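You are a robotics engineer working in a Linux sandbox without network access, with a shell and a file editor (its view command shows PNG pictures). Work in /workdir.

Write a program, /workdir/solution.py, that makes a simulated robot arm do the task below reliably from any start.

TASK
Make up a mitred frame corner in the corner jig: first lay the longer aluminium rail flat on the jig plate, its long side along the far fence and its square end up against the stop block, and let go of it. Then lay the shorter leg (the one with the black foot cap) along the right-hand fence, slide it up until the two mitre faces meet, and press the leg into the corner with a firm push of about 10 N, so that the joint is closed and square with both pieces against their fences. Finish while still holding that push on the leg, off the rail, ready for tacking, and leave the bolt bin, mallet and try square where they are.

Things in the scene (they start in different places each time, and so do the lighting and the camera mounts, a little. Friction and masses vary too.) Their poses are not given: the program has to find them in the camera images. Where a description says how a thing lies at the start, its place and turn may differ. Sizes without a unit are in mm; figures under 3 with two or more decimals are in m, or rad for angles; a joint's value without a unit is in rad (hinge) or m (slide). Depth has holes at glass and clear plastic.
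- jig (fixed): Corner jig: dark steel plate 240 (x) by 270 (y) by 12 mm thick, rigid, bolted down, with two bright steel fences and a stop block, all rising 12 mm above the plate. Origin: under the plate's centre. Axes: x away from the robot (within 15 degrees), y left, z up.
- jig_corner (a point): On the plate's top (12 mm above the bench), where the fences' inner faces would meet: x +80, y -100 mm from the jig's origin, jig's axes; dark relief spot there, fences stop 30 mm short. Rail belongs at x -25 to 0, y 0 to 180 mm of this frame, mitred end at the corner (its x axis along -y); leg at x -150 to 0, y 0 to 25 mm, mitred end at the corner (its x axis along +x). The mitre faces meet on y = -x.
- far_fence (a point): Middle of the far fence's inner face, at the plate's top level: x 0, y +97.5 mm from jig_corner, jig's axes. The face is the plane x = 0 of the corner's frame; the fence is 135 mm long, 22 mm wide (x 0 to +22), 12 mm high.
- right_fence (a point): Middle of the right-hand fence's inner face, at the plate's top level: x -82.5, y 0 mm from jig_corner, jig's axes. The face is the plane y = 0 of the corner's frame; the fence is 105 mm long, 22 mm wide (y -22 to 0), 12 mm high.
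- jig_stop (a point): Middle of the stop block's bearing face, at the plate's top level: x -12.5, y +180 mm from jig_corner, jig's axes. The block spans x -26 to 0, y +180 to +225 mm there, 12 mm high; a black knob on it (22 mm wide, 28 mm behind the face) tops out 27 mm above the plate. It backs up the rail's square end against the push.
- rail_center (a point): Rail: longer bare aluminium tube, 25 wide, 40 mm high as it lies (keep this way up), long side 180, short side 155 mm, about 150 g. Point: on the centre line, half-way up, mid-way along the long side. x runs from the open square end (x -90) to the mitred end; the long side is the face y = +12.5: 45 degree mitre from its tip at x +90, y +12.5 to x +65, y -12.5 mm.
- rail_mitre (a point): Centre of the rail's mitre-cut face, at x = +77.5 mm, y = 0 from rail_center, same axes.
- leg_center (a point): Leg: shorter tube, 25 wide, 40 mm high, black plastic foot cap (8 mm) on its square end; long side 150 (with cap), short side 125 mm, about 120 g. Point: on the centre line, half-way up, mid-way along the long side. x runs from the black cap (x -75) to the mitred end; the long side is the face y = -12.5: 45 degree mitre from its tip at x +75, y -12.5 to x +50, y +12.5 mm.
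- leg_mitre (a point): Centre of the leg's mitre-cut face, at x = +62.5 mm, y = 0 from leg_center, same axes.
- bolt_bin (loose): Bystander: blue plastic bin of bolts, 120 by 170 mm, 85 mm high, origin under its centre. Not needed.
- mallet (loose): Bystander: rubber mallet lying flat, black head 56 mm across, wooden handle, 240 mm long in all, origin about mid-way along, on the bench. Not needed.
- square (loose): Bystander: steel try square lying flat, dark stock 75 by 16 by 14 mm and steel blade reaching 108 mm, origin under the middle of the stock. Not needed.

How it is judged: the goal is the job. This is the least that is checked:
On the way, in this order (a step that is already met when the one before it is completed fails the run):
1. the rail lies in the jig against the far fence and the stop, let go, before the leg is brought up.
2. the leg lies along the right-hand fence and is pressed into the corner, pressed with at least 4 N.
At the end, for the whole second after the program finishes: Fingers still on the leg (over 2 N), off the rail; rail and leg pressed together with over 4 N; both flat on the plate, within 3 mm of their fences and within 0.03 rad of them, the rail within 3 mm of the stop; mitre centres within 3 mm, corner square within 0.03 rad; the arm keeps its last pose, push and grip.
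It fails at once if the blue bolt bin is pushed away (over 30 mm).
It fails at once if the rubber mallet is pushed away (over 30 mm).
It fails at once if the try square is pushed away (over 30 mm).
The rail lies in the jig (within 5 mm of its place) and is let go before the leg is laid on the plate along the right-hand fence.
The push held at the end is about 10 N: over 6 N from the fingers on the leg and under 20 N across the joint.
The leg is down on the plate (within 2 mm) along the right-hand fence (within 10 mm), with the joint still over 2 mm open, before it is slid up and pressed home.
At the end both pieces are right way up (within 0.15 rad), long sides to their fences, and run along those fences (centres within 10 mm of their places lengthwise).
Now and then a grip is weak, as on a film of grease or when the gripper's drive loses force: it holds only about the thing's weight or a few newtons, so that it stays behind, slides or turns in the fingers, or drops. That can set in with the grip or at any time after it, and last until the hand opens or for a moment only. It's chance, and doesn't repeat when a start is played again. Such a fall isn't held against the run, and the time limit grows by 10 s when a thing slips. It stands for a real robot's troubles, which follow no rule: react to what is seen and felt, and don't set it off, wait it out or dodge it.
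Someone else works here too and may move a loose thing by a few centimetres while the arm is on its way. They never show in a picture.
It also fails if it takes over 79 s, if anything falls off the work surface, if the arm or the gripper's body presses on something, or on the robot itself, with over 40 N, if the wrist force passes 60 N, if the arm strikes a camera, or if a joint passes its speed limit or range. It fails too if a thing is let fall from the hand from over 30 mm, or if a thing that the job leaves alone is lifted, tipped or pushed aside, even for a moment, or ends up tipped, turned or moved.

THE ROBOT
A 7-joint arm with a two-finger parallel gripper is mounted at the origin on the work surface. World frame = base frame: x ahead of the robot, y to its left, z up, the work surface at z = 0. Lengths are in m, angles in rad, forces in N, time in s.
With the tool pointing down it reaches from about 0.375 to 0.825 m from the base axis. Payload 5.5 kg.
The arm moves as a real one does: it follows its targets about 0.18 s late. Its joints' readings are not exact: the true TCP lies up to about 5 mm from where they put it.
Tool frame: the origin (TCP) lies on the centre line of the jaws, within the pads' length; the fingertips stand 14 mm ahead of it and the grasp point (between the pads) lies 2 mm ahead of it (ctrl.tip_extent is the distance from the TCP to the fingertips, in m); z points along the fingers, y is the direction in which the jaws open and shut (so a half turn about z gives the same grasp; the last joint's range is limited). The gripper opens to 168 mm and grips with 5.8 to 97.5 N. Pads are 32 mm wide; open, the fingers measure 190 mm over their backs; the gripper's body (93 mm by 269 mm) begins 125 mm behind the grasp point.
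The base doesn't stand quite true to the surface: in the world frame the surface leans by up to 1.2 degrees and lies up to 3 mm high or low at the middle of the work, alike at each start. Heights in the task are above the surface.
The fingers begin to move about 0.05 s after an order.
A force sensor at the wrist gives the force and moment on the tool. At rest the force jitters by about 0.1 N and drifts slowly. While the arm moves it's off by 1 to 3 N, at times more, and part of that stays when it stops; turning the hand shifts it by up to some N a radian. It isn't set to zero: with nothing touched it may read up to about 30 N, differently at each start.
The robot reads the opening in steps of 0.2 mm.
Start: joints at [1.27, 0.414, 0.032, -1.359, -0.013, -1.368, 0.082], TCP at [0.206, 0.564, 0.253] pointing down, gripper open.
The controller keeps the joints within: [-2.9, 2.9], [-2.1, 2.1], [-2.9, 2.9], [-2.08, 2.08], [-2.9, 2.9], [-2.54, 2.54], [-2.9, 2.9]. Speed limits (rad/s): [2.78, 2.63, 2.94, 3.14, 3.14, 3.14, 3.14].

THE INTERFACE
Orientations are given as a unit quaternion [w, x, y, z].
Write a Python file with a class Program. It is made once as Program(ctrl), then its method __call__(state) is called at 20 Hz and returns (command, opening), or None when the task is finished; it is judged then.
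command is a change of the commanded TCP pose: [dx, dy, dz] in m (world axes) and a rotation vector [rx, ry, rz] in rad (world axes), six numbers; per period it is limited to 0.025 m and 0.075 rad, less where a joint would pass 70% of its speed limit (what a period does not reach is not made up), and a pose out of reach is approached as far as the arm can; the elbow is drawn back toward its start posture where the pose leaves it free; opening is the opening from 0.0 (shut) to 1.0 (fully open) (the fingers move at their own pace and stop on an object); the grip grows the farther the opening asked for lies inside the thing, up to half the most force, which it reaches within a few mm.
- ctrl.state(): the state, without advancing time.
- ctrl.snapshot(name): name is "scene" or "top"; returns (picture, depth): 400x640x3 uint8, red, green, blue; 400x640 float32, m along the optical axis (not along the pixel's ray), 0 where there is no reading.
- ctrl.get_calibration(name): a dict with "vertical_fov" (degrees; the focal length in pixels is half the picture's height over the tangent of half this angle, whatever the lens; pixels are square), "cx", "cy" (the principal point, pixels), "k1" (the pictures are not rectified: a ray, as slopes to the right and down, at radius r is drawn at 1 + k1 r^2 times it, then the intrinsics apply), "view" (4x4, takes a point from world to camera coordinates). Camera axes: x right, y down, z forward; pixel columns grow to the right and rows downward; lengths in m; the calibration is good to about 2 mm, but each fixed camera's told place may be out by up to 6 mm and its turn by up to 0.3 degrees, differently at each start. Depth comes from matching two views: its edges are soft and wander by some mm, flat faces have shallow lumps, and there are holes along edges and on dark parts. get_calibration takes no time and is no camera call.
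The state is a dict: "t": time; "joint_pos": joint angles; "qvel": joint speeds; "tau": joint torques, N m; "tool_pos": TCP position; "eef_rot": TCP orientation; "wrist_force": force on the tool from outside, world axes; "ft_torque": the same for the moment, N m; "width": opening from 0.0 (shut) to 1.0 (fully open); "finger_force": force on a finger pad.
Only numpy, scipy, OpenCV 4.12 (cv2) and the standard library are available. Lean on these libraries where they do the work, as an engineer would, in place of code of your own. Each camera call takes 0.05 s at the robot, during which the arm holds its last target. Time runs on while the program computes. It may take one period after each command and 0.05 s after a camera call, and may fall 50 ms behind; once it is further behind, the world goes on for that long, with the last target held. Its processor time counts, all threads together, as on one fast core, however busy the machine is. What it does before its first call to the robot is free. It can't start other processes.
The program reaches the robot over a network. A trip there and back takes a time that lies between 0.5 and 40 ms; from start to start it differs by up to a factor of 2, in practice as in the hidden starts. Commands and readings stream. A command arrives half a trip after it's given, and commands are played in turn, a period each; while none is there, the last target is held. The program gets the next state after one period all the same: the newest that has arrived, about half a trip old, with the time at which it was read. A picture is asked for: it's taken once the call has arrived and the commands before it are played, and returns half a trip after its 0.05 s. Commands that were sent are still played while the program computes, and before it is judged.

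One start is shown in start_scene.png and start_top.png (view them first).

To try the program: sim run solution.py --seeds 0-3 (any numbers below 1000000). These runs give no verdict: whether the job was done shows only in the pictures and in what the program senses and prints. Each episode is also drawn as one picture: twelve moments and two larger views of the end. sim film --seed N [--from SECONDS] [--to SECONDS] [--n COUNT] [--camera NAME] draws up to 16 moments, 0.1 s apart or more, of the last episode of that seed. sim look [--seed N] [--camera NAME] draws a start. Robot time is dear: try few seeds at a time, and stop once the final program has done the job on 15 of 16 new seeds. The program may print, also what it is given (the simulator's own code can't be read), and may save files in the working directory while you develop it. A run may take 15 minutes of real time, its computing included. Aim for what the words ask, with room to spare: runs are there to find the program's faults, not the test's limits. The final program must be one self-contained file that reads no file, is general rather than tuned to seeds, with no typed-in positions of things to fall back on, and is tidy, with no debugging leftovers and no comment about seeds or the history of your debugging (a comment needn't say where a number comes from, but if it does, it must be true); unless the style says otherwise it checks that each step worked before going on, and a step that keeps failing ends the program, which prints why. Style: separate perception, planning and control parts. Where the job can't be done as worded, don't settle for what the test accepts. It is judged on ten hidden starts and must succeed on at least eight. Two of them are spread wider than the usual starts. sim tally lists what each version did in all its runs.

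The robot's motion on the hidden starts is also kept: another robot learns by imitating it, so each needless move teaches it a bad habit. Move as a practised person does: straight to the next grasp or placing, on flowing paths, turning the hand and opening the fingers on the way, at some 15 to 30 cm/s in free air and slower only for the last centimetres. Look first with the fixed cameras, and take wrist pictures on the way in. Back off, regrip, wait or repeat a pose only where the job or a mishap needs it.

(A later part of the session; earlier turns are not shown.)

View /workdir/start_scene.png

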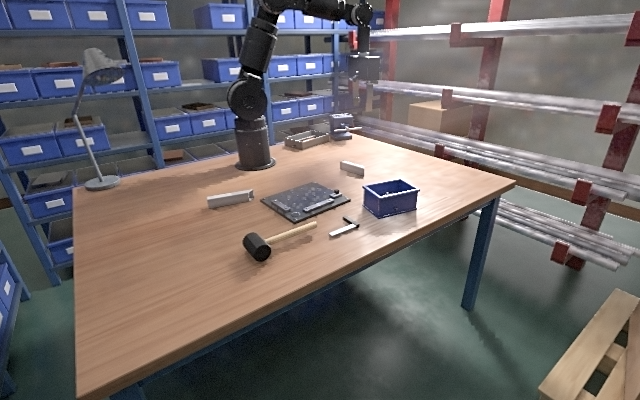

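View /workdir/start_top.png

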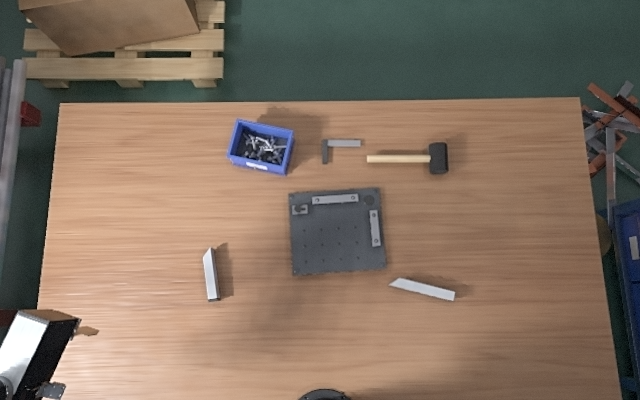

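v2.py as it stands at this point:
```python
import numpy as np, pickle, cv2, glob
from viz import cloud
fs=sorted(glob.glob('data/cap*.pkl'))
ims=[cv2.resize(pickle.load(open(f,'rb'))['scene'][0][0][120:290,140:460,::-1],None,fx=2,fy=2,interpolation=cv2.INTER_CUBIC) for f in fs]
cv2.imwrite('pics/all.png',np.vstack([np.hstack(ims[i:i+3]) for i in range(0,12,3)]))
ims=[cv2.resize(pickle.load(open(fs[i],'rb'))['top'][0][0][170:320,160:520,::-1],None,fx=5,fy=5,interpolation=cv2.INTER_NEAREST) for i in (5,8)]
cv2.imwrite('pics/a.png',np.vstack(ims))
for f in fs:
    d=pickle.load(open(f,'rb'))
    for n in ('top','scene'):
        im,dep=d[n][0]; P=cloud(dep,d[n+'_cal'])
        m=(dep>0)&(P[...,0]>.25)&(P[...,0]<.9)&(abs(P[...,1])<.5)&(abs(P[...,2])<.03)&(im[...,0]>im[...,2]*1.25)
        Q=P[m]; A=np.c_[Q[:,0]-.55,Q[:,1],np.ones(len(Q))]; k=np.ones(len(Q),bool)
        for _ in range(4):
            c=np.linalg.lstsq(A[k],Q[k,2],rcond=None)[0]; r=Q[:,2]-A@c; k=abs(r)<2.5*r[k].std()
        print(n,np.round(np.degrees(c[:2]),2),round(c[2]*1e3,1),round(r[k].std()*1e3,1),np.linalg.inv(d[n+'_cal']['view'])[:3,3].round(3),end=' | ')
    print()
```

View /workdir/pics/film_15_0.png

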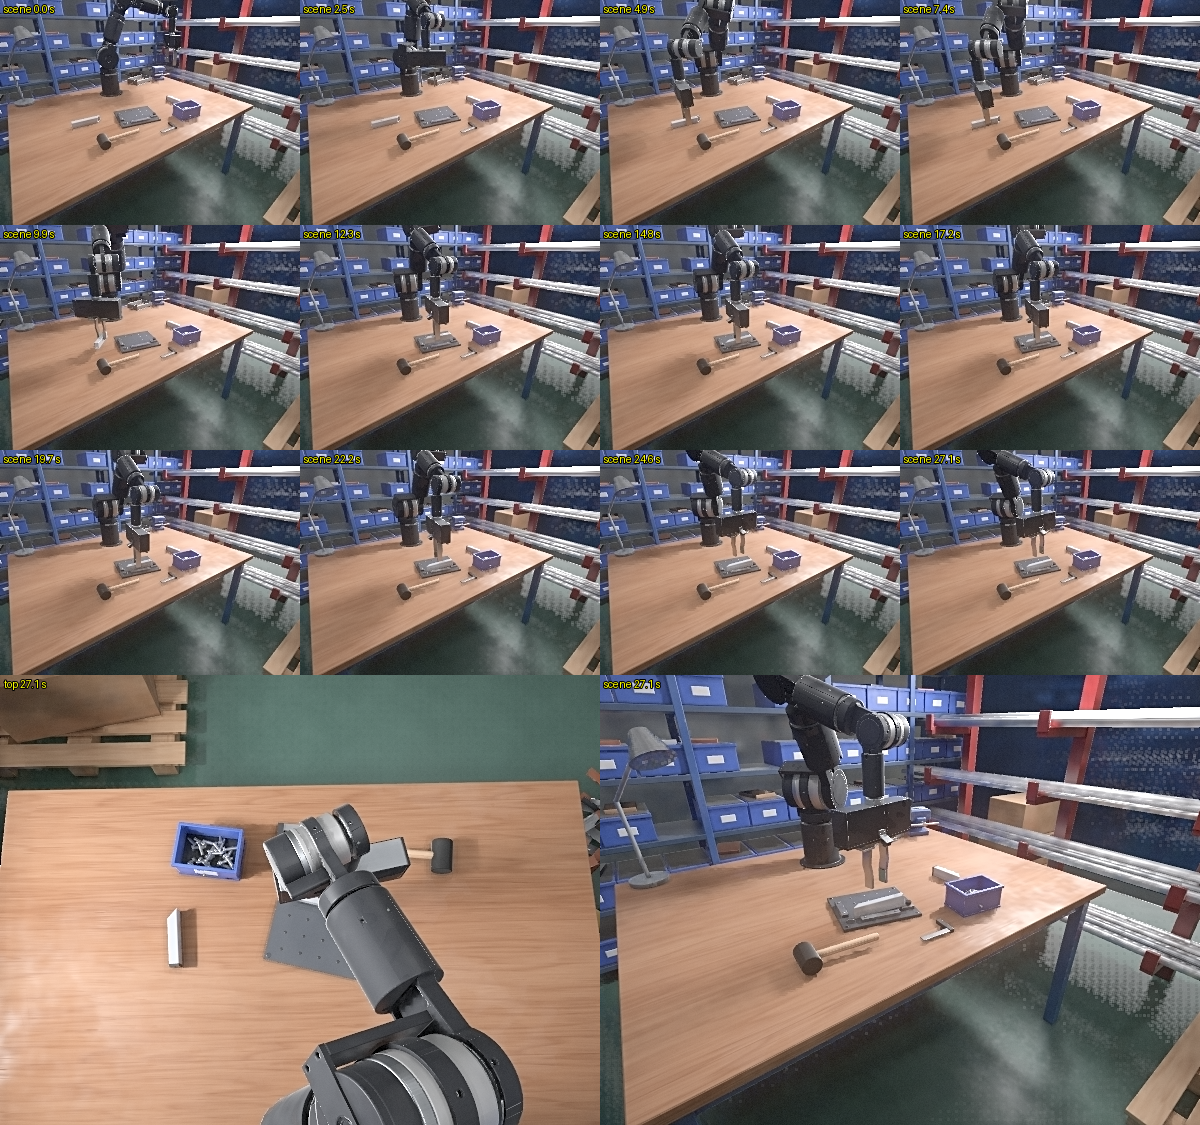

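```bash
cd /workdir; cat > p0_head.py <<'E'
"""Make up a mitred frame corner in the corner jig.

The fixed cameras locate the jig and the tubes to several millimetres; the
fences, the stop and the mitre are then found by touch.

All poses are in the bench frame (the base frame, leaned onto the bench) and
are five numbers: x, y, z, yaw, pitch. A tube's pose is that of the middle of
its underside; positive pitch lowers its mitred end.

Parts: the workpieces, perception, planning, control, the job.
"""
from collections import deque
from dataclasses import dataclass
from itertools import product

import cv2
import numpy as np
from scipy.spatial.transform import Rotation

cv2.setNumThreads(1)

MM = 1e-3
PERIOD = 0.05
X, Y, Z, YAW, PITCH = range(5)


class Mishap(Exception):
    """A step did not work; it may be tried again."""


class GiveUp(Exception):
    """The job cannot be carried on."""


def wrap(angle):
    return (angle + np.pi) % (2 * np.pi) - np.pi


def rotation(pose):
    cy, sy, cp, sp = np.cos(pose[YAW]), np.sin(pose[YAW]), np.cos(pose[PITCH]), np.sin(pose[PITCH])
    return np.array([[cy * cp, -sy, cy * sp], [sy * cp, cy, sy * sp], [-sp, 0.0, cp]])


def place(pose, points):
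    """Points given in a thing's own frame, in the bench frame."""
    return np.asarray(points) @ rotation(pose).T + pose[:3]


def local(pose, points):
    """Points given in the bench frame, in a thing's own frame."""
    return (np.asarray(points) - pose[:3]) @ rotation(pose)


def at_height(polygon, z):
    return np.c_[polygon, np.full(len(polygon), z)]


def rectangle(x0, x1, y0, y1):
    return np.array([[x0, y0], [x1, y0], [x1, y1], [x0, y1]]) * MM


# ----------------------------------------------------------------------------
# The workpieces. The jig's pose is that of its corner point, on the plate.
# ----------------------------------------------------------------------------

TUBE_WIDTH, TUBE_HEIGHT = 25 * MM, 40 * MM
PLATE_HEIGHT, FENCE_HEIGHT, KNOB_HEIGHT = 12 * MM, 12 * MM, 27 * MM
PLATE = rectangle(-200, 40, -35, 235)
FAR_FENCE = rectangle(0, 22, 30, 165)
RIGHT_FENCE = rectangle(-135, -30, -22, 0)
STOP_BLOCK = rectangle(-26, 0, 180, 225)
KNOB = rectangle(-24, -2, 197, 219)


@dataclass(frozen=True, eq=False)
class Tube:
    name: str
    length: float
    metal: np.ndarray   # outline of the bare metal, anticlockwise; the last edge is the square end
    capped: bool
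    seat: tuple         # x, y, yaw of its place in the jig
    balance: float      # x of its centre of mass

    @property
    def footprint(self):
        return rectangle(-1, 1, -1, 1) / MM * [self.length / 2, TUBE_WIDTH / 2]

    def seat_pose(self, jig):
        return np.r_[place(jig, [*self.seat[:2], 0.0]), jig[YAW] + self.seat[2], 0.0]


RAIL = Tube("rail", 180 * MM, np.array([[-90, -12.5], [65, -12.5], [90, 12.5], [-90, 12.5]]) * MM,
            False, (-12.5 * MM, 90 * MM, -np.pi / 2), -6 * MM)
LEG = Tube("leg", 150 * MM, np.array([[-67, -12.5], [75, -12.5], [50, 12.5], [-67, 12.5]]) * MM,
           True, (-75 * MM, 12.5 * MM, 0.0), -5 * MM)


E
cat > p1_per.py <<'E'
# ----------------------------------------------------------------------------
# Perception
# ----------------------------------------------------------------------------

WORK_MIDDLE = 0.55      # x at which the bench is taken to lie at height zero
PLANAR = np.eye(5)[[X, Y, YAW]]


class Camera:
    """A pinhole camera with radial distortion."""

    def __init__(self, calibration, shape=(400, 640)):
        self.focal = shape[0] / 2 / np.tan(np.radians(calibration["vertical_fov"]) / 2)
        self.centre = np.array([calibration["cx"], calibration["cy"]])
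        self.k1 = float(calibration["k1"])
        view = np.asarray(calibration["view"], float)
        self.axes = view[:3, :3]
        self.position = -self.axes.T @ view[:3, 3]
        pixels = np.dstack(np.meshgrid(np.arange(shape[1]), np.arange(shape[0])))
        drawn = rays = ((pixels - self.centre) / self.focal).astype(np.float32)
        for _ in range(3):
            rays = drawn / (1 + self.k1 * (rays[..., :1] ** 2 + rays[..., 1:] ** 2))
        self.rays = np.dstack([rays, np.ones(shape, np.float32)])

    def refer_to(self, axes, origin):
        """Express the camera's pose in another frame."""
        self.axes = self.axes @ axes
        self.position = (self.position - origin) @ axes

    def depth_of(self, points):
        return (points - self.position) @ self.axes[2]

    def project(self, points):
        seen = (points - self.position) @ self.axes.T
        rays = seen[..., :2] / seen[..., 2:]
        return self.centre + self.focal * rays * (1 + self.k1 * (rays ** 2).sum(-1, keepdims=True))

    def cloud(self, depth, step):
        return (self.rays[::step, ::step] * depth[::step, ::step, None]) @ self.axes + self.position

    def on_level(self, rows, columns, z):
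        """Where the pixels' rays meet the level plane at height z."""
        rays = self.rays[rows, columns] @ self.axes
        return (self.position + rays * (z - self.position[2]) / rays[..., 2:])[..., :2]


def fit_bench(points):
    """The bench's slopes along x and y and its height at the middle of the work."""
    x, y, z = points.reshape(-1, 3).T
    near = (abs(x - WORK_MIDDLE) < 0.35) & (abs(y) < 0.55) & (abs(z) < 0.035)
    terms, z = np.c_[x[near] - WORK_MIDDLE, y[near], np.ones(near.sum())], z[near]
    flat = np.ones(len(z), bool)
    for _ in range(5):
        plane = np.linalg.lstsq(terms[flat], z[flat], rcond=None)[0]
        error = z - terms @ plane
        flat = abs(error) < 2.2 * error[flat].std()
    return plane


class Picture:
    def __init__(self, camera, colour, depth):
        self.camera, self.depth = camera, depth
        red, blue = colour[..., 0].astype(np.float32), colour[..., 2].astype(np.float32)
        self.metal = blue - abs(red - blue)     # high where both bright and colourless
        self.warmth = (red - blue) / (red + blue + 1)

    def heights(self, step):
        """Points seen, their heights taken from the bench as this picture has it."""
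        points = self.camera.cloud(self.depth, step)
        slope_x, slope_y, level = fit_bench(points[::2, ::2])
        points[..., 2] -= slope_x * (points[..., 0] - WORK_MIDDLE) + slope_y * points[..., 1] + level
        points[self.depth[::step, ::step] == 0] = np.nan
        return points

    def hides(self, points):
        """Which points have something well in front of them."""
        depth = sample(self.depth, self.camera.project(points)[None], cv2.INTER_NEAREST)[0]
        return (depth > 0) & (depth < self.camera.depth_of(points) - 0.06)


def sample(image, pixels, interpolation=cv2.INTER_LINEAR):
    return cv2.remap(image, pixels.astype(np.float32, copy=False), None, interpolation,
                     borderMode=cv2.BORDER_REPLICATE)


class Edges:
    """Probes across a model's visible edges: pairs of pixels, one to either side."""

    def __init__(self, camera, pose, gap):
        self.camera, self.pose, self.gap = camera, pose, gap
        self.points, self.inner, self.outer, self.at_end = [], [], [], []

    def pixels(self, points):
        return self.camera.project(place(self.pose, points))

    def add(self, start, stop, at_end=False, skip=0.0):
        """An edge with the thing on its left; the outer probes skip a face `skip` pixels wide."""
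        a, b = self.pixels(np.array([start, stop]))
        length = np.linalg.norm(b - a)
        if length < 1.5:
            return
        count = int(np.clip(length / 1.5, 3, 20))
        share = ((np.arange(count) + 0.5) / count)[:, None]
        outward = np.array([a[1] - b[1], b[0] - a[0]]) / length
        self.points.append(start + share * (stop - start))
        self.inner.append(np.tile(-self.gap * outward, (count, 1)))
        self.outer.append(np.tile((self.gap + skip) * outward, (count, 1)))
        self.at_end.append(np.full(count, at_end))

    def add_face(self, polygon, z):
        corners = at_height(polygon, z)
        for start, stop in zip(corners, np.roll(corners, -1, 0)):
            self.add(start, stop)
        return self

    def add_tube(self, tube):
        """The top face's outline, and that of each side which shows as more than a sliver."""
        top, bottom = at_height(tube.metal, TUBE_HEIGHT), at_height(tube.metal, 0.0)
        upper, lower = self.pixels(top), self.pixels(bottom)
        along = np.roll(upper, -1, 0) - upper
        drop = lower - upper
        width = (along[:, 0] * drop[:, 1] - along[:, 1] * drop[:, 0]) / np.linalg.norm(along, axis=1)
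        shows = width > 0
        shows[3] &= not tube.capped
        for i in range(4):
            j, at_end = (i + 1) % 4, i % 2 == 1
            sliver = shows[i] and width[i] < 3.5
            self.add(top[i], top[j], at_end, width[i] if sliver else 0.0)
            if shows[i] and not sliver:
                self.add(bottom[i], bottom[j], at_end)
            if shows[i] and not shows[i - 1]:
                self.add(top[i], bottom[i], True)
            if shows[i] and not shows[j]:
                self.add(bottom[j], top[j], True)
        return self

    def contrast(self, image, axes=PLANAR, moves=np.zeros((1, 3))):
        """Each probe's contrast, -1 to 1, for each small move along the axes."""
        points = np.vstack(self.points)
        pixels = self.pixels(points)
        rates = np.array([self.camera.project(place(self.pose + 1e-4 * axis, points)) - pixels
                          for axis in axes]) / 1e-4
        moved = (pixels + np.tensordot(moves, rates, 1)).astype(np.float32)
        inner, outer = (sample(image, moved + np.vstack(side).astype(np.float32))
                        for side in (self.inner, self.outer))
        return np.tanh((inner - outer) / 60)

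    def best_move(self, image, axes, moves):
        score = self.contrast(image, axes, moves) @ np.where(np.concatenate(self.at_end), 2.0, 1.0)
        return self.pose + moves[score.argmax()] @ axes, score.max()


def align(image, edges_at, pose, reach, axes=PLANAR, rounds=5):
    """Move a model, within `reach` along each axis, until its edges lie on the image's."""
    moves = np.array(list(product(np.linspace(-1, 1, 7), repeat=len(axes)))) * reach
    for k in range(rounds):
        pose, _ = edges_at(pose, 1.2 if k == 0 else 0.75).best_move(image, axes, moves * 0.45 ** k)
    return pose


def align_tube(picture, tube, pose, reach=(9 * MM, 9 * MM, 0.06), axes=PLANAR, rounds=4):
    return align(picture.metal, lambda at, gap: Edges(picture.camera, at, gap).add_tube(tube),
                 pose, reach, axes, rounds)


def tube_match(picture, tube, pose):
    """Mean contrast along the unhidden sides and ends of a tube at this pose, and the share unhidden."""
    edges = Edges(picture.camera, pose, 0.9).add_tube(tube)
    contrast, at_end = edges.contrast(picture.metal)[0], np.concatenate(edges.at_end)
    seen = ~picture.hides(place(pose, np.vstack(edges.points)))
    sides, ends = (contrast[part].sum() / max(part.sum(), 1) for part in (seen & ~at_end, seen & at_end))
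    return sides, ends, seen.mean()


def blobs(mask, camera, z, min_pixels, max_pixels):
    """Centre, length, width and heading of each patch of a mask, taken to lie at height z."""
    count, labels, stats, _ = cv2.connectedComponentsWithStats(mask.astype(np.uint8))
    for label in range(1, count):
        left, top, width, height, area = stats[label]
        if min_pixels < area < max_pixels:
            rows, columns = np.nonzero(labels[top:top + height, left:left + width] == label)
            points = camera.on_level(rows + top, columns + left, z) / MM
            centre, size, angle = cv2.minAreaRect(points.astype(np.float32))
            yield (np.array(centre) * MM, max(size) * MM, min(size) * MM,
                   np.radians(angle + 90 * (size[1] > size[0])))


def opened(mask, size):
    return cv2.morphologyEx(mask.astype(np.uint8), cv2.MORPH_OPEN, np.ones((size, size), np.uint8))


class Overview(Picture):
    """A picture from the top camera, in which things are found without a first guess."""

    def __init__(self, camera, colour, depth):
        super().__init__(camera, colour, depth)
        self.points = self.heights(2)
        height = self.points[..., 2]
        bench = abs(height) < 4 * MM
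        self.wood_warmth = np.median(self.warmth[::2, ::2][bench])
        self.wood_blue = np.median(colour[::2, ::2, 2][bench])
        self.low = cv2.resize((~(abs(height - 0.025) > 0.055)).astype(np.uint8), depth.shape[::-1]) > 0
        self.greyness = 1 - abs(cv2.GaussianBlur(self.warmth, (0, 0), 0.8)) / self.wood_warmth

    def find_jig(self):
        def fences(pose, gap):
            edges = Edges(self.camera, pose, gap)
            return edges.add_face(FAR_FENCE, FENCE_HEIGHT).add_face(RIGHT_FENCE, FENCE_HEIGHT)

        best, best_match = None, 0.3
        for greyness in (0.55, 0.75):
            grey = cv2.medianBlur(((self.greyness > greyness) & self.low).astype(np.uint8), 5)
            for centre, length, width, heading in blobs(opened(grey, 25), self.camera, PLATE_HEIGHT, 3000, 14000):
                if width < 0.2 or length > 0.33:
                    continue
                pose = np.r_[centre, PLATE_HEIGHT, wrap(4 * heading) / 4, 0.0]
                pose[:3] = place(pose, [*-PLATE.mean(0), 0.0])
                pose = align(self.metal, fences, pose, (12 * MM, 12 * MM, 0.06), rounds=6)
                match = fences(pose, 0.9).contrast(self.metal).mean()
                if match > best_match:
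                    best, best_match = pose, match
            if best is not None:
                break
        return best

    def find_tube(self, tube, jig):
        """The pose of a tube lying the right way up on the bench or the plate, or None."""
        best, best_match = None, 0.0
        for brightness in (1.25, 1.55):
            bright = opened((self.greyness > 0.5) & (self.metal > brightness * self.wood_blue) & self.low, 3)
            for centre, length, width, heading in blobs(bright, self.camera, TUBE_HEIGHT, 200, 1200):
                if not (-20 * MM < length - np.ptp(tube.metal[:, 0]) < 22 * MM and 18 * MM < width < 45 * MM):
                    continue
                on_plate = within(PLATE, local(jig, np.r_[centre, 0.0]))
                for yaw in (heading, heading + np.pi):
                    pose = align_tube(self, tube, np.r_[centre, PLATE_HEIGHT * on_plate, wrap(yaw), 0.0])
                    sides, ends, _ = tube_match(self, tube, pose)
                    if min(sides, ends) > 0.6 and sides + ends > best_match:
                        best, best_match = pose, sides + ends
            if best is not None:
                break
        return best


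def within(box, points, margin=0.0):
    points = np.asarray(points)[..., :2]
    return ((points > box.min(0) - margin) & (points < box.max(0) + margin)).all(-1)


def search_tube(picture, tube, pose):
    """The best fit of a tube within several centimetres of a pose."""
    sight = pose[:2] - picture.camera.position[:2]
    sight /= np.linalg.norm(sight)
    axes = np.array([[*sight, 0, 0, 0], [-sight[1], sight[0], 0, 0, 0]])
    moves = np.array(list(product(np.arange(-72, 73, 9), np.arange(-66, 67, 6)))) * MM
    fits = [Edges(picture.camera, pose + [0, 0, 0, turn, 0], 1.2).add_tube(tube).best_move(picture.metal, axes, moves)
            for turn in np.linspace(-0.7, 0.7, 15)]
    return align_tube(picture, tube, max(fits, key=lambda fit: fit[1])[0], (9 * MM, 9 * MM, 0.1))


def align_plate(picture, jig):
    """The jig's pose from the plate's outline against the wood."""
    def outline(pose, gap):
        edges = Edges(picture.camera, pose, 1.3 * gap)
        top, bottom = at_height(PLATE, 0.0), at_height(PLATE, -PLATE_HEIGHT)
        eye = local(pose, picture.camera.position)
        for i in range(4):
            j = (i + 1) % 4
            along, to_eye = top[j] - top[i], eye - top[i]
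            corners = bottom if along[0] * to_eye[1] < along[1] * to_eye[0] else top
            edges.add(corners[i], corners[j])
        return edges

    return align(-400 * picture.warmth, outline, jig, (24 * MM, 24 * MM, 0.02))


E
cat > t4.py <<'E'
exec(open('p0_head.py').read()+open('p1_per.py').read())
import pickle,glob,time
np.set_printoptions(precision=1,suppress=True,linewidth=200,floatmode='fixed')
def setup(d):
    cams={n:Camera(d[n+'_cal']) for n in ('top','scene')}
    sl=np.mean([fit_bench(cams[n].cloud(d[n][0][1],4)) for n in cams],0)
    R=Rotation.from_rotvec([sl[1],-sl[0],0]).as_matrix(); o=np.array([0,0,-sl[0]*.55])
    for c in cams.values(): c.refer_to(R,o)
    return cams,R,o
if __name__=='__main__':
  rng=np.random.default_rng(0)
  for f in sorted(glob.glob('data/cap*.pkl')):
    d=pickle.load(open(f,'rb')); cams,_,_=setup(d)
    t=time.time(); ov=Overview(cams['top'],*d['top'][0]); t1=time.time(); jig=ov.find_jig(); t2=time.time(); P={tb:ov.find_tube(tb,jig) for tb in (RAIL,LEG)}; t3=time.time()
    sc=Picture(cams['scene'],*d['scene'][0]); js=align_plate(sc,jig)
    print(f,'ms',np.array([t1-t,t2-t1,t3-t2])*1e3,jig*1e3,'scene-top',(js-jig)*1e3)
    for tb,p in P.items():
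        if p is None: print(tb.name,'MISSING'); continue
        fl=align_tube(ov,tb,p+[0,0,0,np.pi,0])
        q=p.copy(); q[:2]+=(js-jig)[:2]; s=align_tube(sc,tb,q)
        t=time.time(); E=np.array([search_tube(sc,tb,q+rng.uniform(-1,1,5)*[.04,.04,0,.5,0])-s for _ in range(8)]); t=(time.time()-t)/8
        print('   ',tb.name,p[[0,1,3]]*1e3,'top',np.array(tube_match(ov,tb,p))*100,'flip',np.array(tube_match(ov,tb,fl))[:2]*100,'scene',(s-q)[[0,1,3]]*1e3,np.array(tube_match(sc,tb,s))*100,'search',abs(E).max(0)[[0,1,3]]*1e3,'%.0fms'%(t*1e3))
E
python3 t4.py
```

```text
data/cap000.pkl ms [ 4.0  7.3 19.9] [697.2  12.1  12.0 225.1   0.0] scene-top [-0.7 -4.0  0.0  7.1  0.0]
    rail [ 480.3 -438.0  578.6] top [ 69.4  82.4 100.0] flip [66.6 51.4] scene [10.7 -7.1 -2.9] [ 64.7  68.5 100.0] search [0.3 0.5 3.5] 13ms
    leg [343.0 342.2 -70.6] top [ 96.0  81.8 100.0] flip [88.0 54.1] scene [ 14.1 -12.1  12.6] [ 42.1  71.8 100.0] search [4.3 3.7 9.9] 10ms
data/cap001.pkl ms [ 3.8  6.4 12.2] [ 605.4 -187.8   12.0 -246.1    0.0] scene-top [-29.5  14.7   0.0  10.6   0.0]
    rail [ 453.6 -387.2 1446.6] top [ 97.1  95.0 100.0] flip [92.8 60.6] scene [  6.3  -7.7 -29.0] [ 64.9  52.3 100.0] search [0.4 0.6 5.9] 13ms
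    leg [523.2 317.4  93.4] top [ 98.1  89.1 100.0] flip [93.0 64.0] scene [10.0  3.3 -8.6] [71.9 70.3 83.6] search [0.4 0.4 7.8] 11ms
data/cap002.pkl ms [ 3.7  6.4 12.5] [657.5 -78.5  12.0  42.6   0.0] scene-top [-8.0  8.9  0.0  0.4  0.0]
    rail [ 397.8 -310.6 2356.7] top [ 98.3  94.1 100.0] flip [95.5 64.9] scene [15.7 -6.9  2.9] [ 71.2  81.4 100.0] search [0.8 0.6 2.8] 12ms
    leg [  369.2   353.8 -1124.2] top [ 97.5  95.7 100.0] flip [86.8 50.5] scene [ 13.5 -12.1  31.0] [ 65.5  61.5 100.0] search [0.5 0.8 3.5] 11ms
data/cap003.pkl ms [ 3.7  6.7 12.8] [ 611.5  -49.7   12.0 -204.3    0.0] scene-top [-19.2  12.4   0.0   7.7   0.0]
    rail [ 556.7 -267.6 1930.3] top [ 96.1  94.4 100.0] flip [90.7 63.1] scene [11.0 -7.1 32.4] [ 69.5  65.4 100.0] search [0.2 0.1 5.7] 14ms
    leg [ 524.8  325.1 -257.8] top [ 97.2  87.8 100.0] flip [92.4 60.2] scene [ 15.7 -11.5 -37.6] [78.4 64.0 94.0] search [0.5 0.5 7.5] 11ms
data/cap004.pkl ms [ 3.8  6.6 14.2] [ 655.2  -48.7   12.0 -213.4    0.0] scene-top [-16.0  16.0   0.0   9.7   0.0]
    rail [ 537.9 -219.7  397.1] top [ 96.9  92.1 100.0] flip [92.1 59.1] scene [11.7 -9.0 13.1] [ 68.3  39.4 100.0] search [1.0 0.4 8.0] 13ms
    leg [425.4 424.8 129.1] top [ 77.0  76.6 100.0] flip [73.5 47.4] scene [ 5.7 -2.9 28.7] [ 73.3  50.0 100.0] search [0.8 0.5 6.2] 11ms
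data/cap005.pkl ms [ 3.9  6.8 13.0] [ 553.8 -113.6   12.0 -111.9    0.0] scene-top [-10.9   5.7   0.0   0.0   0.0]
    rail [ 483.5  204.5 -642.4] top [ 97.1  88.1 100.0] flip [93.7 39.9] scene [ 5.6 -5.2 -6.5] [94.7 64.8 97.4] search [1.1 0.7 2.5] 12ms
    leg [  413.5  -370.7 -1452.3] top [ 95.3  73.8 100.0] flip [87.3 61.9] scene [12.0 -9.9 15.4] [ 63.3  72.1 100.0] search [ 0.4  0.4 16.7] 14ms
data/cap006.pkl ms [ 3.8  6.7 18.0] [578.6 -88.0  12.0 135.0   0.0] scene-top [-24.6   8.7   0.0  -4.3   0.0]
    rail [  492.1   422.7 -1462.7] top [ 96.2  73.5 100.0] flip [91.2 69.9] scene [ 6.8  0.1 38.0] [ 52.9  90.6 100.0] search [0.2 0.3 2.1] 12ms
    leg [  459.7  -265.7 -2898.6] top [ 97.2  94.5 100.0] flip [91.7 49.2] scene [ 13.9  -6.3 -45.5] [ 72.7  70.3 100.0] search [0.4 0.1 5.8] 12ms
data/cap007.pkl ms [ 3.9  6.8 14.6] [ 689.4  -29.5   12.0 -132.2    0.0] scene-top [-15.3  15.7   0.0 -14.5   0.0]
    rail [  376.7  -258.4 -1885.2] top [ 97.6  94.4 100.0] flip [91.5 44.8] scene [ 6.0 -3.0  4.9] [ 68.4  49.9 100.0] search [0.3 0.4 3.1] 13ms
    leg [398.4 442.2  48.8] top [ 80.6  80.6 100.0] flip [76.0 44.0] scene [12.6  1.0  9.7] [69.5 45.3 94.5] search [ 0.9  0.7 12.8] 12ms
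data/cap008.pkl ms [ 4.0  6.6 13.4] [ 598.0 -116.5   12.0  -60.6    0.0] scene-top [-11.2   9.6   0.0  -8.2   0.0]
    rail [ 470.7  320.5 2296.1] top [ 93.2  79.5 100.0] flip [88.6 61.5] scene [ 9.6 -5.0 56.0] [ 78.8  70.0 100.0] search [ 1.1  1.0 10.6] 12ms
    leg [ 438.3 -262.9 -445.0] top [ 96.2  88.9 100.0] flip [91.0 43.6] scene [13.7 -8.2 -4.0] [ 92.1  76.2 100.0] search [1.0 0.6 4.2] 12ms
data/cap009.pkl ms [ 4.0  7.0 13.3] [590.6 -31.0  12.0 139.1   0.0] scene-top [ 2.9  3.5  0.0 -1.2  0.0]
    rail [  419.2   284.4 -2640.8] top [ 96.7  82.6 100.0] flip [93.6 52.8] scene [ 15.7 -10.4 -26.3] [ 58.9  20.3 100.0] search [ 7.1  2.7 15.3] 13ms
    leg [ 404.9 -340.1 1114.3] top [ 96.8  91.7 100.0] flip [95.4 42.5] scene [ 15.4  -2.7 -10.3] [ 58.5  65.6 100.0] search [0.6 0.2 7.3] 13ms
data/cap010.pkl ms [ 4.0  7.1 12.8] [ 688.7 -157.7   12.0 -180.0    0.0] scene-top [-6.4 13.1  0.0  5.4  0.0]
    rail [ 407.0 -210.1 1021.0] top [ 94.7  83.3 100.0] flip [90.3 51.0] scene [ 9.6 -3.1  2.2] [ 59.8  36.5 100.0] search [0.3 0.7 6.5] 13ms
    leg [  493.6   294.5 -1633.4] top [ 93.9  95.1 100.0] flip [83.9 50.5] scene [  7.5 -12.5  15.4] [ 43.9  51.0 100.0] search [ 1.0  0.8 43.4] 12ms
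data/cap011.pkl ms [ 3.8  6.6 18.8] [ 605.5 -187.0   12.0 -235.4    0.0] scene-top [-7.1  2.7  0.0  0.2  0.0]
    rail [  425.5   310.5 -3032.8] top [ 97.3  73.9 100.0] flip [92.7 48.1] scene [ 14.2  -7.8 -22.7] [ 77.5  55.9 100.0] search [0.6 0.7 3.9] 12ms
    leg [  602.9  -339.7 -2150.4] top [ 80.6  93.2 100.0] flip [76.7 66.2] scene [10.9 -6.3  1.3] [79.1 60.3 92.9] search [0.6 0.2 7.6] 13ms
```

```bash
cd /workdir; python3 - <<'E'
s=open('p1_per.py').read()
s=s[:s.index("def align_plate")]
s=s.replace("return np.tanh((inner - outer) / 60)","return np.tanh((inner - outer) / self.full_contrast)")
s=s.replace("""    def __init__(self, camera, pose, gap):
        self.camera, self.pose, self.gap = camera, pose, gap
""","""    def __init__(self, camera, pose, fine=False):
        self.camera, self.pose = camera, pose
        self.gap, self.full_contrast = (0.7, 130) if fine else (1.1, 60)
""")
s=s.replace("edges_at(pose, 1.2 if k == 0 else 0.75)","edges_at(pose, k > 0)")
s=s.replace("lambda at, gap: Edges(picture.camera, at, gap)","lambda at, fine: Edges(picture.camera, at, fine)")
s=s.replace("Edges(picture.camera, pose, 0.9)","Edges(picture.camera, pose)")
s=s.replace("""def fences(pose, gap):
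            edges = Edges(self.camera, pose, gap)""","""def fences(pose, fine=False):
            edges = Edges(self.camera, pose, fine)""").replace("fences(pose, 0.9)","fences(pose)")
s=s.replace("turn, 0], 1.2)","turn, 0])")
i=s.index("    def find_tube"); j=s.index("def within")
s=s[:i]+'''    def misfit(self, tube, pose):
        """Pixels that contradict a pose: dull ones on the top face, bright ones around the tube."""
        corners = self.camera.project(place(pose, np.vstack([at_height(tube.metal, z) for z in (TUBE_HEIGHT, 0.0)])))
        low = np.floor(corners.min(0)) - 6
        pixels = np.dstack(np.meshgrid(*(np.arange(a, b) for a, b in zip(low, corners.max(0) + 7))))
        metal = sample(self.metal, pixels)
        on_top, on_tube = inset(corners[:4], pixels), inset(corners, pixels)
        around = (on_tube < -0.7) & (on_tube > -5)
        bright, dull = np.median(metal[on_top > 0.7]), np.median(metal[around])
        level = (metal - dull) / max(bright - dull, 1.0)
        return (level[on_top > 0.7] < 0.65).sum() + (level[around] > 0.65).sum()

    def find_tube(self, tube, jig):
        """The pose of a tube lying the right way up, or None."""
        best, least = None, 22
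        for brightness in (1.25, 1.55):
            bright = opened((self.greyness > 0.5) & (self.metal > brightness * self.wood_blue) & self.low, 3)
            for centre, length, width, heading in blobs(bright, self.camera, TUBE_HEIGHT, 200, 1200):
                if not (-20 * MM < length - np.ptp(tube.metal[:, 0]) < 22 * MM and 18 * MM < width < 45 * MM):
                    continue
                for yaw in (heading, heading + np.pi):
                    pose = align_tube(self, tube, resting_pose(tube, np.r_[centre, 0.0, wrap(yaw), 0.0], jig))
                    misfit = self.misfit(tube, pose)
                    DBG.append(int(misfit))
                    if misfit < least and tube_match(self, tube, pose)[0] > 0.5 and not is_fence(pose, jig):
                        best, least = pose, misfit
            if best is not None:
                break
        return best


def inset(corners, pixels):
    """How far each pixel lies inside the convex hull of some corners."""
    faces = ConvexHull(corners).equations
    return -(pixels @ faces[:, :2].T + faces[:, 2]).max(-1)


def is_fence(pose, jig):
    return within(FAR_FENCE, local(jig, pose[:3]), 2 * MM)


def jig_height(jig, points):
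    """Height of the jig, or of the bench, under points."""
    points = local(jig, points)
    raised = within(FAR_FENCE, points) | within(RIGHT_FENCE, points) | within(STOP_BLOCK, points)
    return (PLATE_HEIGHT * within(PLATE, points) + FENCE_HEIGHT * raised
            + (KNOB_HEIGHT - FENCE_HEIGHT) * within(KNOB, points))


def resting_pose(tube, pose, jig):
    """The height and pitch at which a tube at this place rests on the bench and the jig."""
    x = np.linspace(-0.5, 0.5, 31) * (tube.length - 16 * MM)
    ground = jig_height(jig, place(pose, np.c_[x, np.zeros((len(x), 2))]))
    pitches = np.linspace(-0.3, 0.3, 61)
    heights = (ground + pitches[:, None] * x).max(1)
    best = (heights - pitches * tube.balance).argmin()
    return np.array([pose[X], pose[Y], heights[best], pose[YAW], pitches[best]])


'''+s[j:]
open('p1_per.py','w').write(s)
s=open('p0_head.py').read().replace("from scipy.spatial.transform","from scipy.spatial import ConvexHull\nfrom scipy.spatial.transform"); open('p0_head.py','w').write(s)
s=open('t4.py').read()
s=s[:s.index("    t=time.time(); ov")]+'''    t=time.time(); ov=Overview(cams['top'],*d['top'][0]); t1=time.time(); jig=ov.find_jig(); t2=time.time()
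    sc=Picture(cams['scene'],*d['scene'][0])
    print(f,'ms',np.array([t1-t,t2-t1])*1e3,jig*1e3)
    for tb in (RAIL,LEG):
        DBG=[]; t=time.time(); p=ov.find_tube(tb,jig); t=time.time()-t
        if p is None: print(tb.name,'MISSING',DBG); continue
        s=search_tube(sc,tb,p)
        E=np.array([search_tube(sc,tb,p+rng.uniform(-1,1,5)*[.04,.04,0,.5,0])-s for _ in range(8)])
        print('   ',tb.name,p[[0,1,3]]*1e3,DBG,'scene',(s-p)[[0,1,3]]*1e3,sc.camera.project(s[:3])-sc.camera.project(p[:3]),np.array(tube_match(sc,tb,s))*100,'search',abs(E).max(0)[[0,1,3]]*1e3,'%.0fms'%(t*1e3))
'''
open('t4.py','w').write(s)
E
python3 t4.py
```

```text
data/cap000.pkl ms [4.7 8.0] [697.0  12.0  12.0 225.0   0.0]
    rail [ 480.3 -437.6  582.6] [0, 17] scene [ 10.9 -12.4  -3.3] [-2.7  2.5] [ 67.0  71.8 100.0] search [0.4 0.4 7.6] 10ms
    leg [342.7 342.1 -71.7] [24, 31, 21, 0] scene [ 16.7 -19.7 -11.3] [-0.8  1.7] [ 45.3  68.1 100.0] search [0.9 0.5 6.6] 16ms
data/cap001.pkl ms [4.7 7.3] [ 605.6 -187.8   12.0 -244.6    0.0]
    rail [ 453.9 -387.5 1441.1] [0, 16] scene [-22.7   5.8 -28.1] [-0.6 -3.1] [ 66.1  54.2 100.0] search [0.3 0.5 8.6] 8ms
    leg [524.1 317.2  74.1] [0, 32] scene [-20.8  17.6  13.5] [-0.4 -2.3] [72.5 68.2 83.6] search [0.3 0.6 5.8] 8ms
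data/cap002.pkl ms [4.2 7.1] [657.5 -78.3  12.0  42.5   0.0]
    rail [ 398.0 -310.7 2349.0] [0, 30] scene [ 7.1  1.0 11.3] [1.0 0.6] [ 71.6  82.8 100.0] search [0.5 0.2 7.1] 9ms
    leg [  369.2   353.8 -1124.2] [52, 0] scene [ 6.9 -5.8 33.3] [0.1 0.6] [ 68.1  64.7 100.0] search [1.0 0.8 5.4] 9ms
data/cap003.pkl ms [4.4 7.3] [ 611.4  -49.6   12.0 -205.1    0.0]
    rail [ 556.6 -267.3 1934.4] [0, 12] scene [-8.3  4.4 24.4] [ 0.1 -1.3] [ 74.1  68.6 100.0] search [0.4 0.2 6.1] 9ms
    leg [ 524.9  324.5 -257.3] [28, 0] scene [ -4.3   1.0 -33.3] [-0.5 -0.3] [80.5 61.5 92.0] search [ 0.9  0.2 12.4] 8ms
data/cap004.pkl ms [4.4 7.2] [ 655.2  -48.6   12.0 -212.1    0.0]
    rail [ 538.3 -219.3  397.6] [0, 34] scene [-3.8  5.1  3.7] [ 0.8 -0.8] [ 68.8  35.2 100.0] search [0.4 0.6 3.7] 9ms
    leg [425.9 424.5 125.1] [0, 15] scene [-10.3  12.4  21.4] [ 0.4 -1.1] [ 74.4  44.7 100.0] search [ 0.4  0.5 11.1] 9ms
data/cap005.pkl ms [4.3 7.2] [ 553.6 -113.7   12.0 -111.4    0.0]
    rail [ 483.7  204.3 -638.7] [16, 0] scene [ -3.6  -0.5 -12.0] [-0.6 -0.2] [96.5 64.1 94.9] search [1.6 1.4 4.9] 9ms
    leg [  413.9  -371.3 -1457.6] [14, 0] scene [ 0.3 -4.4  0.0] [-1.2  0.4] [ 65.7  71.1 100.0] search [ 0.6  0.4 18.4] 9ms
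data/cap006.pkl ms [4.4 7.3] [578.5 -88.2  12.0 133.9   0.0]
    rail [  492.4   421.5 -1456.8] [26, 0] scene [-18.3  10.2  36.4] [-1.2 -1.5] [ 54.2  92.5 100.0] search [0.4 0.5 4.7] 9ms
    leg [  459.7  -265.4 -2900.4] [76, 109, 46, 0] scene [-10.0   0.7 -21.7] [-0.9 -1.1] [ 73.9  69.2 100.0] search [0.4 0.3 3.8] 15ms
data/cap007.pkl ms [4.6 7.4] [ 689.2  -29.8   12.0 -135.1    0.0]
    rail [  376.7  -258.4 -1881.5] [29, 0] scene [ -7.9  11.4 -18.0] [ 1.8 -1.5] [ 68.6  47.7 100.0] search [0.7 0.5 7.7] 9ms
    leg [398.7 442.1  47.9] [0, 15] scene [-2.1 15.0 -2.6] [ 1.8 -0.8] [70.5 40.7 94.5] search [1.0 0.7 7.3] 9ms
data/cap008.pkl ms [3.9 7.2] [ 598.1 -116.5   12.0  -59.8    0.0]
    rail [ 471.0  320.5 2298.6] [0, 18] scene [-1.9  4.1 51.0] [ 0.4 -0.3] [ 85.6  70.3 100.0] search [0.5 0.3 7.2] 9ms
    leg [ 438.3 -262.6 -451.8] [28, 0] scene [ 4.4  0.3 -3.7] [0.6 0.4] [ 94.5  76.4 100.0] search [0.3 0.2 2.5] 8ms
data/cap009.pkl ms [4.4 7.1] [590.5 -30.5  12.0 142.3   0.0]
    rail [  419.1   283.4 -2632.2] [17, 0] scene [ 25.9  -8.9 -41.9] [2.1 1.9] [ 68.4  37.9 100.0] search [ 1.0  0.3 13.3] 9ms
    leg [ 404.7 -340.1 1117.9] [0, 23] scene [ 19.8  -0.5 -15.9] [1.7 1.9] [ 59.7  60.2 100.0] search [ 0.7  0.3 19.4] 8ms
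data/cap010.pkl ms [4.2 7.1] [ 688.8 -157.8   12.0 -179.2    0.0]
    rail [ 406.7 -209.8 1023.9] [0, 36] scene [ 5.2  7.0 -6.8] [ 2.2 -0.0] [ 59.0  36.2 100.0] search [ 4.3 11.4 47.4] 8ms
    leg [  493.6   294.5 -1635.2] [42, 0] scene [ 4.6  1.4 57.8] [0.9 0.2] [ 40.0  43.9 100.0] search [ 1.4  0.5 28.1] 8ms
data/cap011.pkl ms [4.8 7.0] [ 605.5 -187.0   12.0 -234.8    0.0]
    rail [  424.1   309.5 -3019.8] [26, 0] scene [  7.4  -4.7 -29.6] [0.3 0.7] [ 80.6  48.0 100.0] search [1.1 0.4 9.6] 8ms
    leg [  603.2  -339.6 -2144.9] [28, 30, 26, 0] scene [  4.3  -4.6 -11.7] [-0.8  1.0] [79.5 62.5 92.9] search [ 0.5  0.2 10.1] 16ms
```

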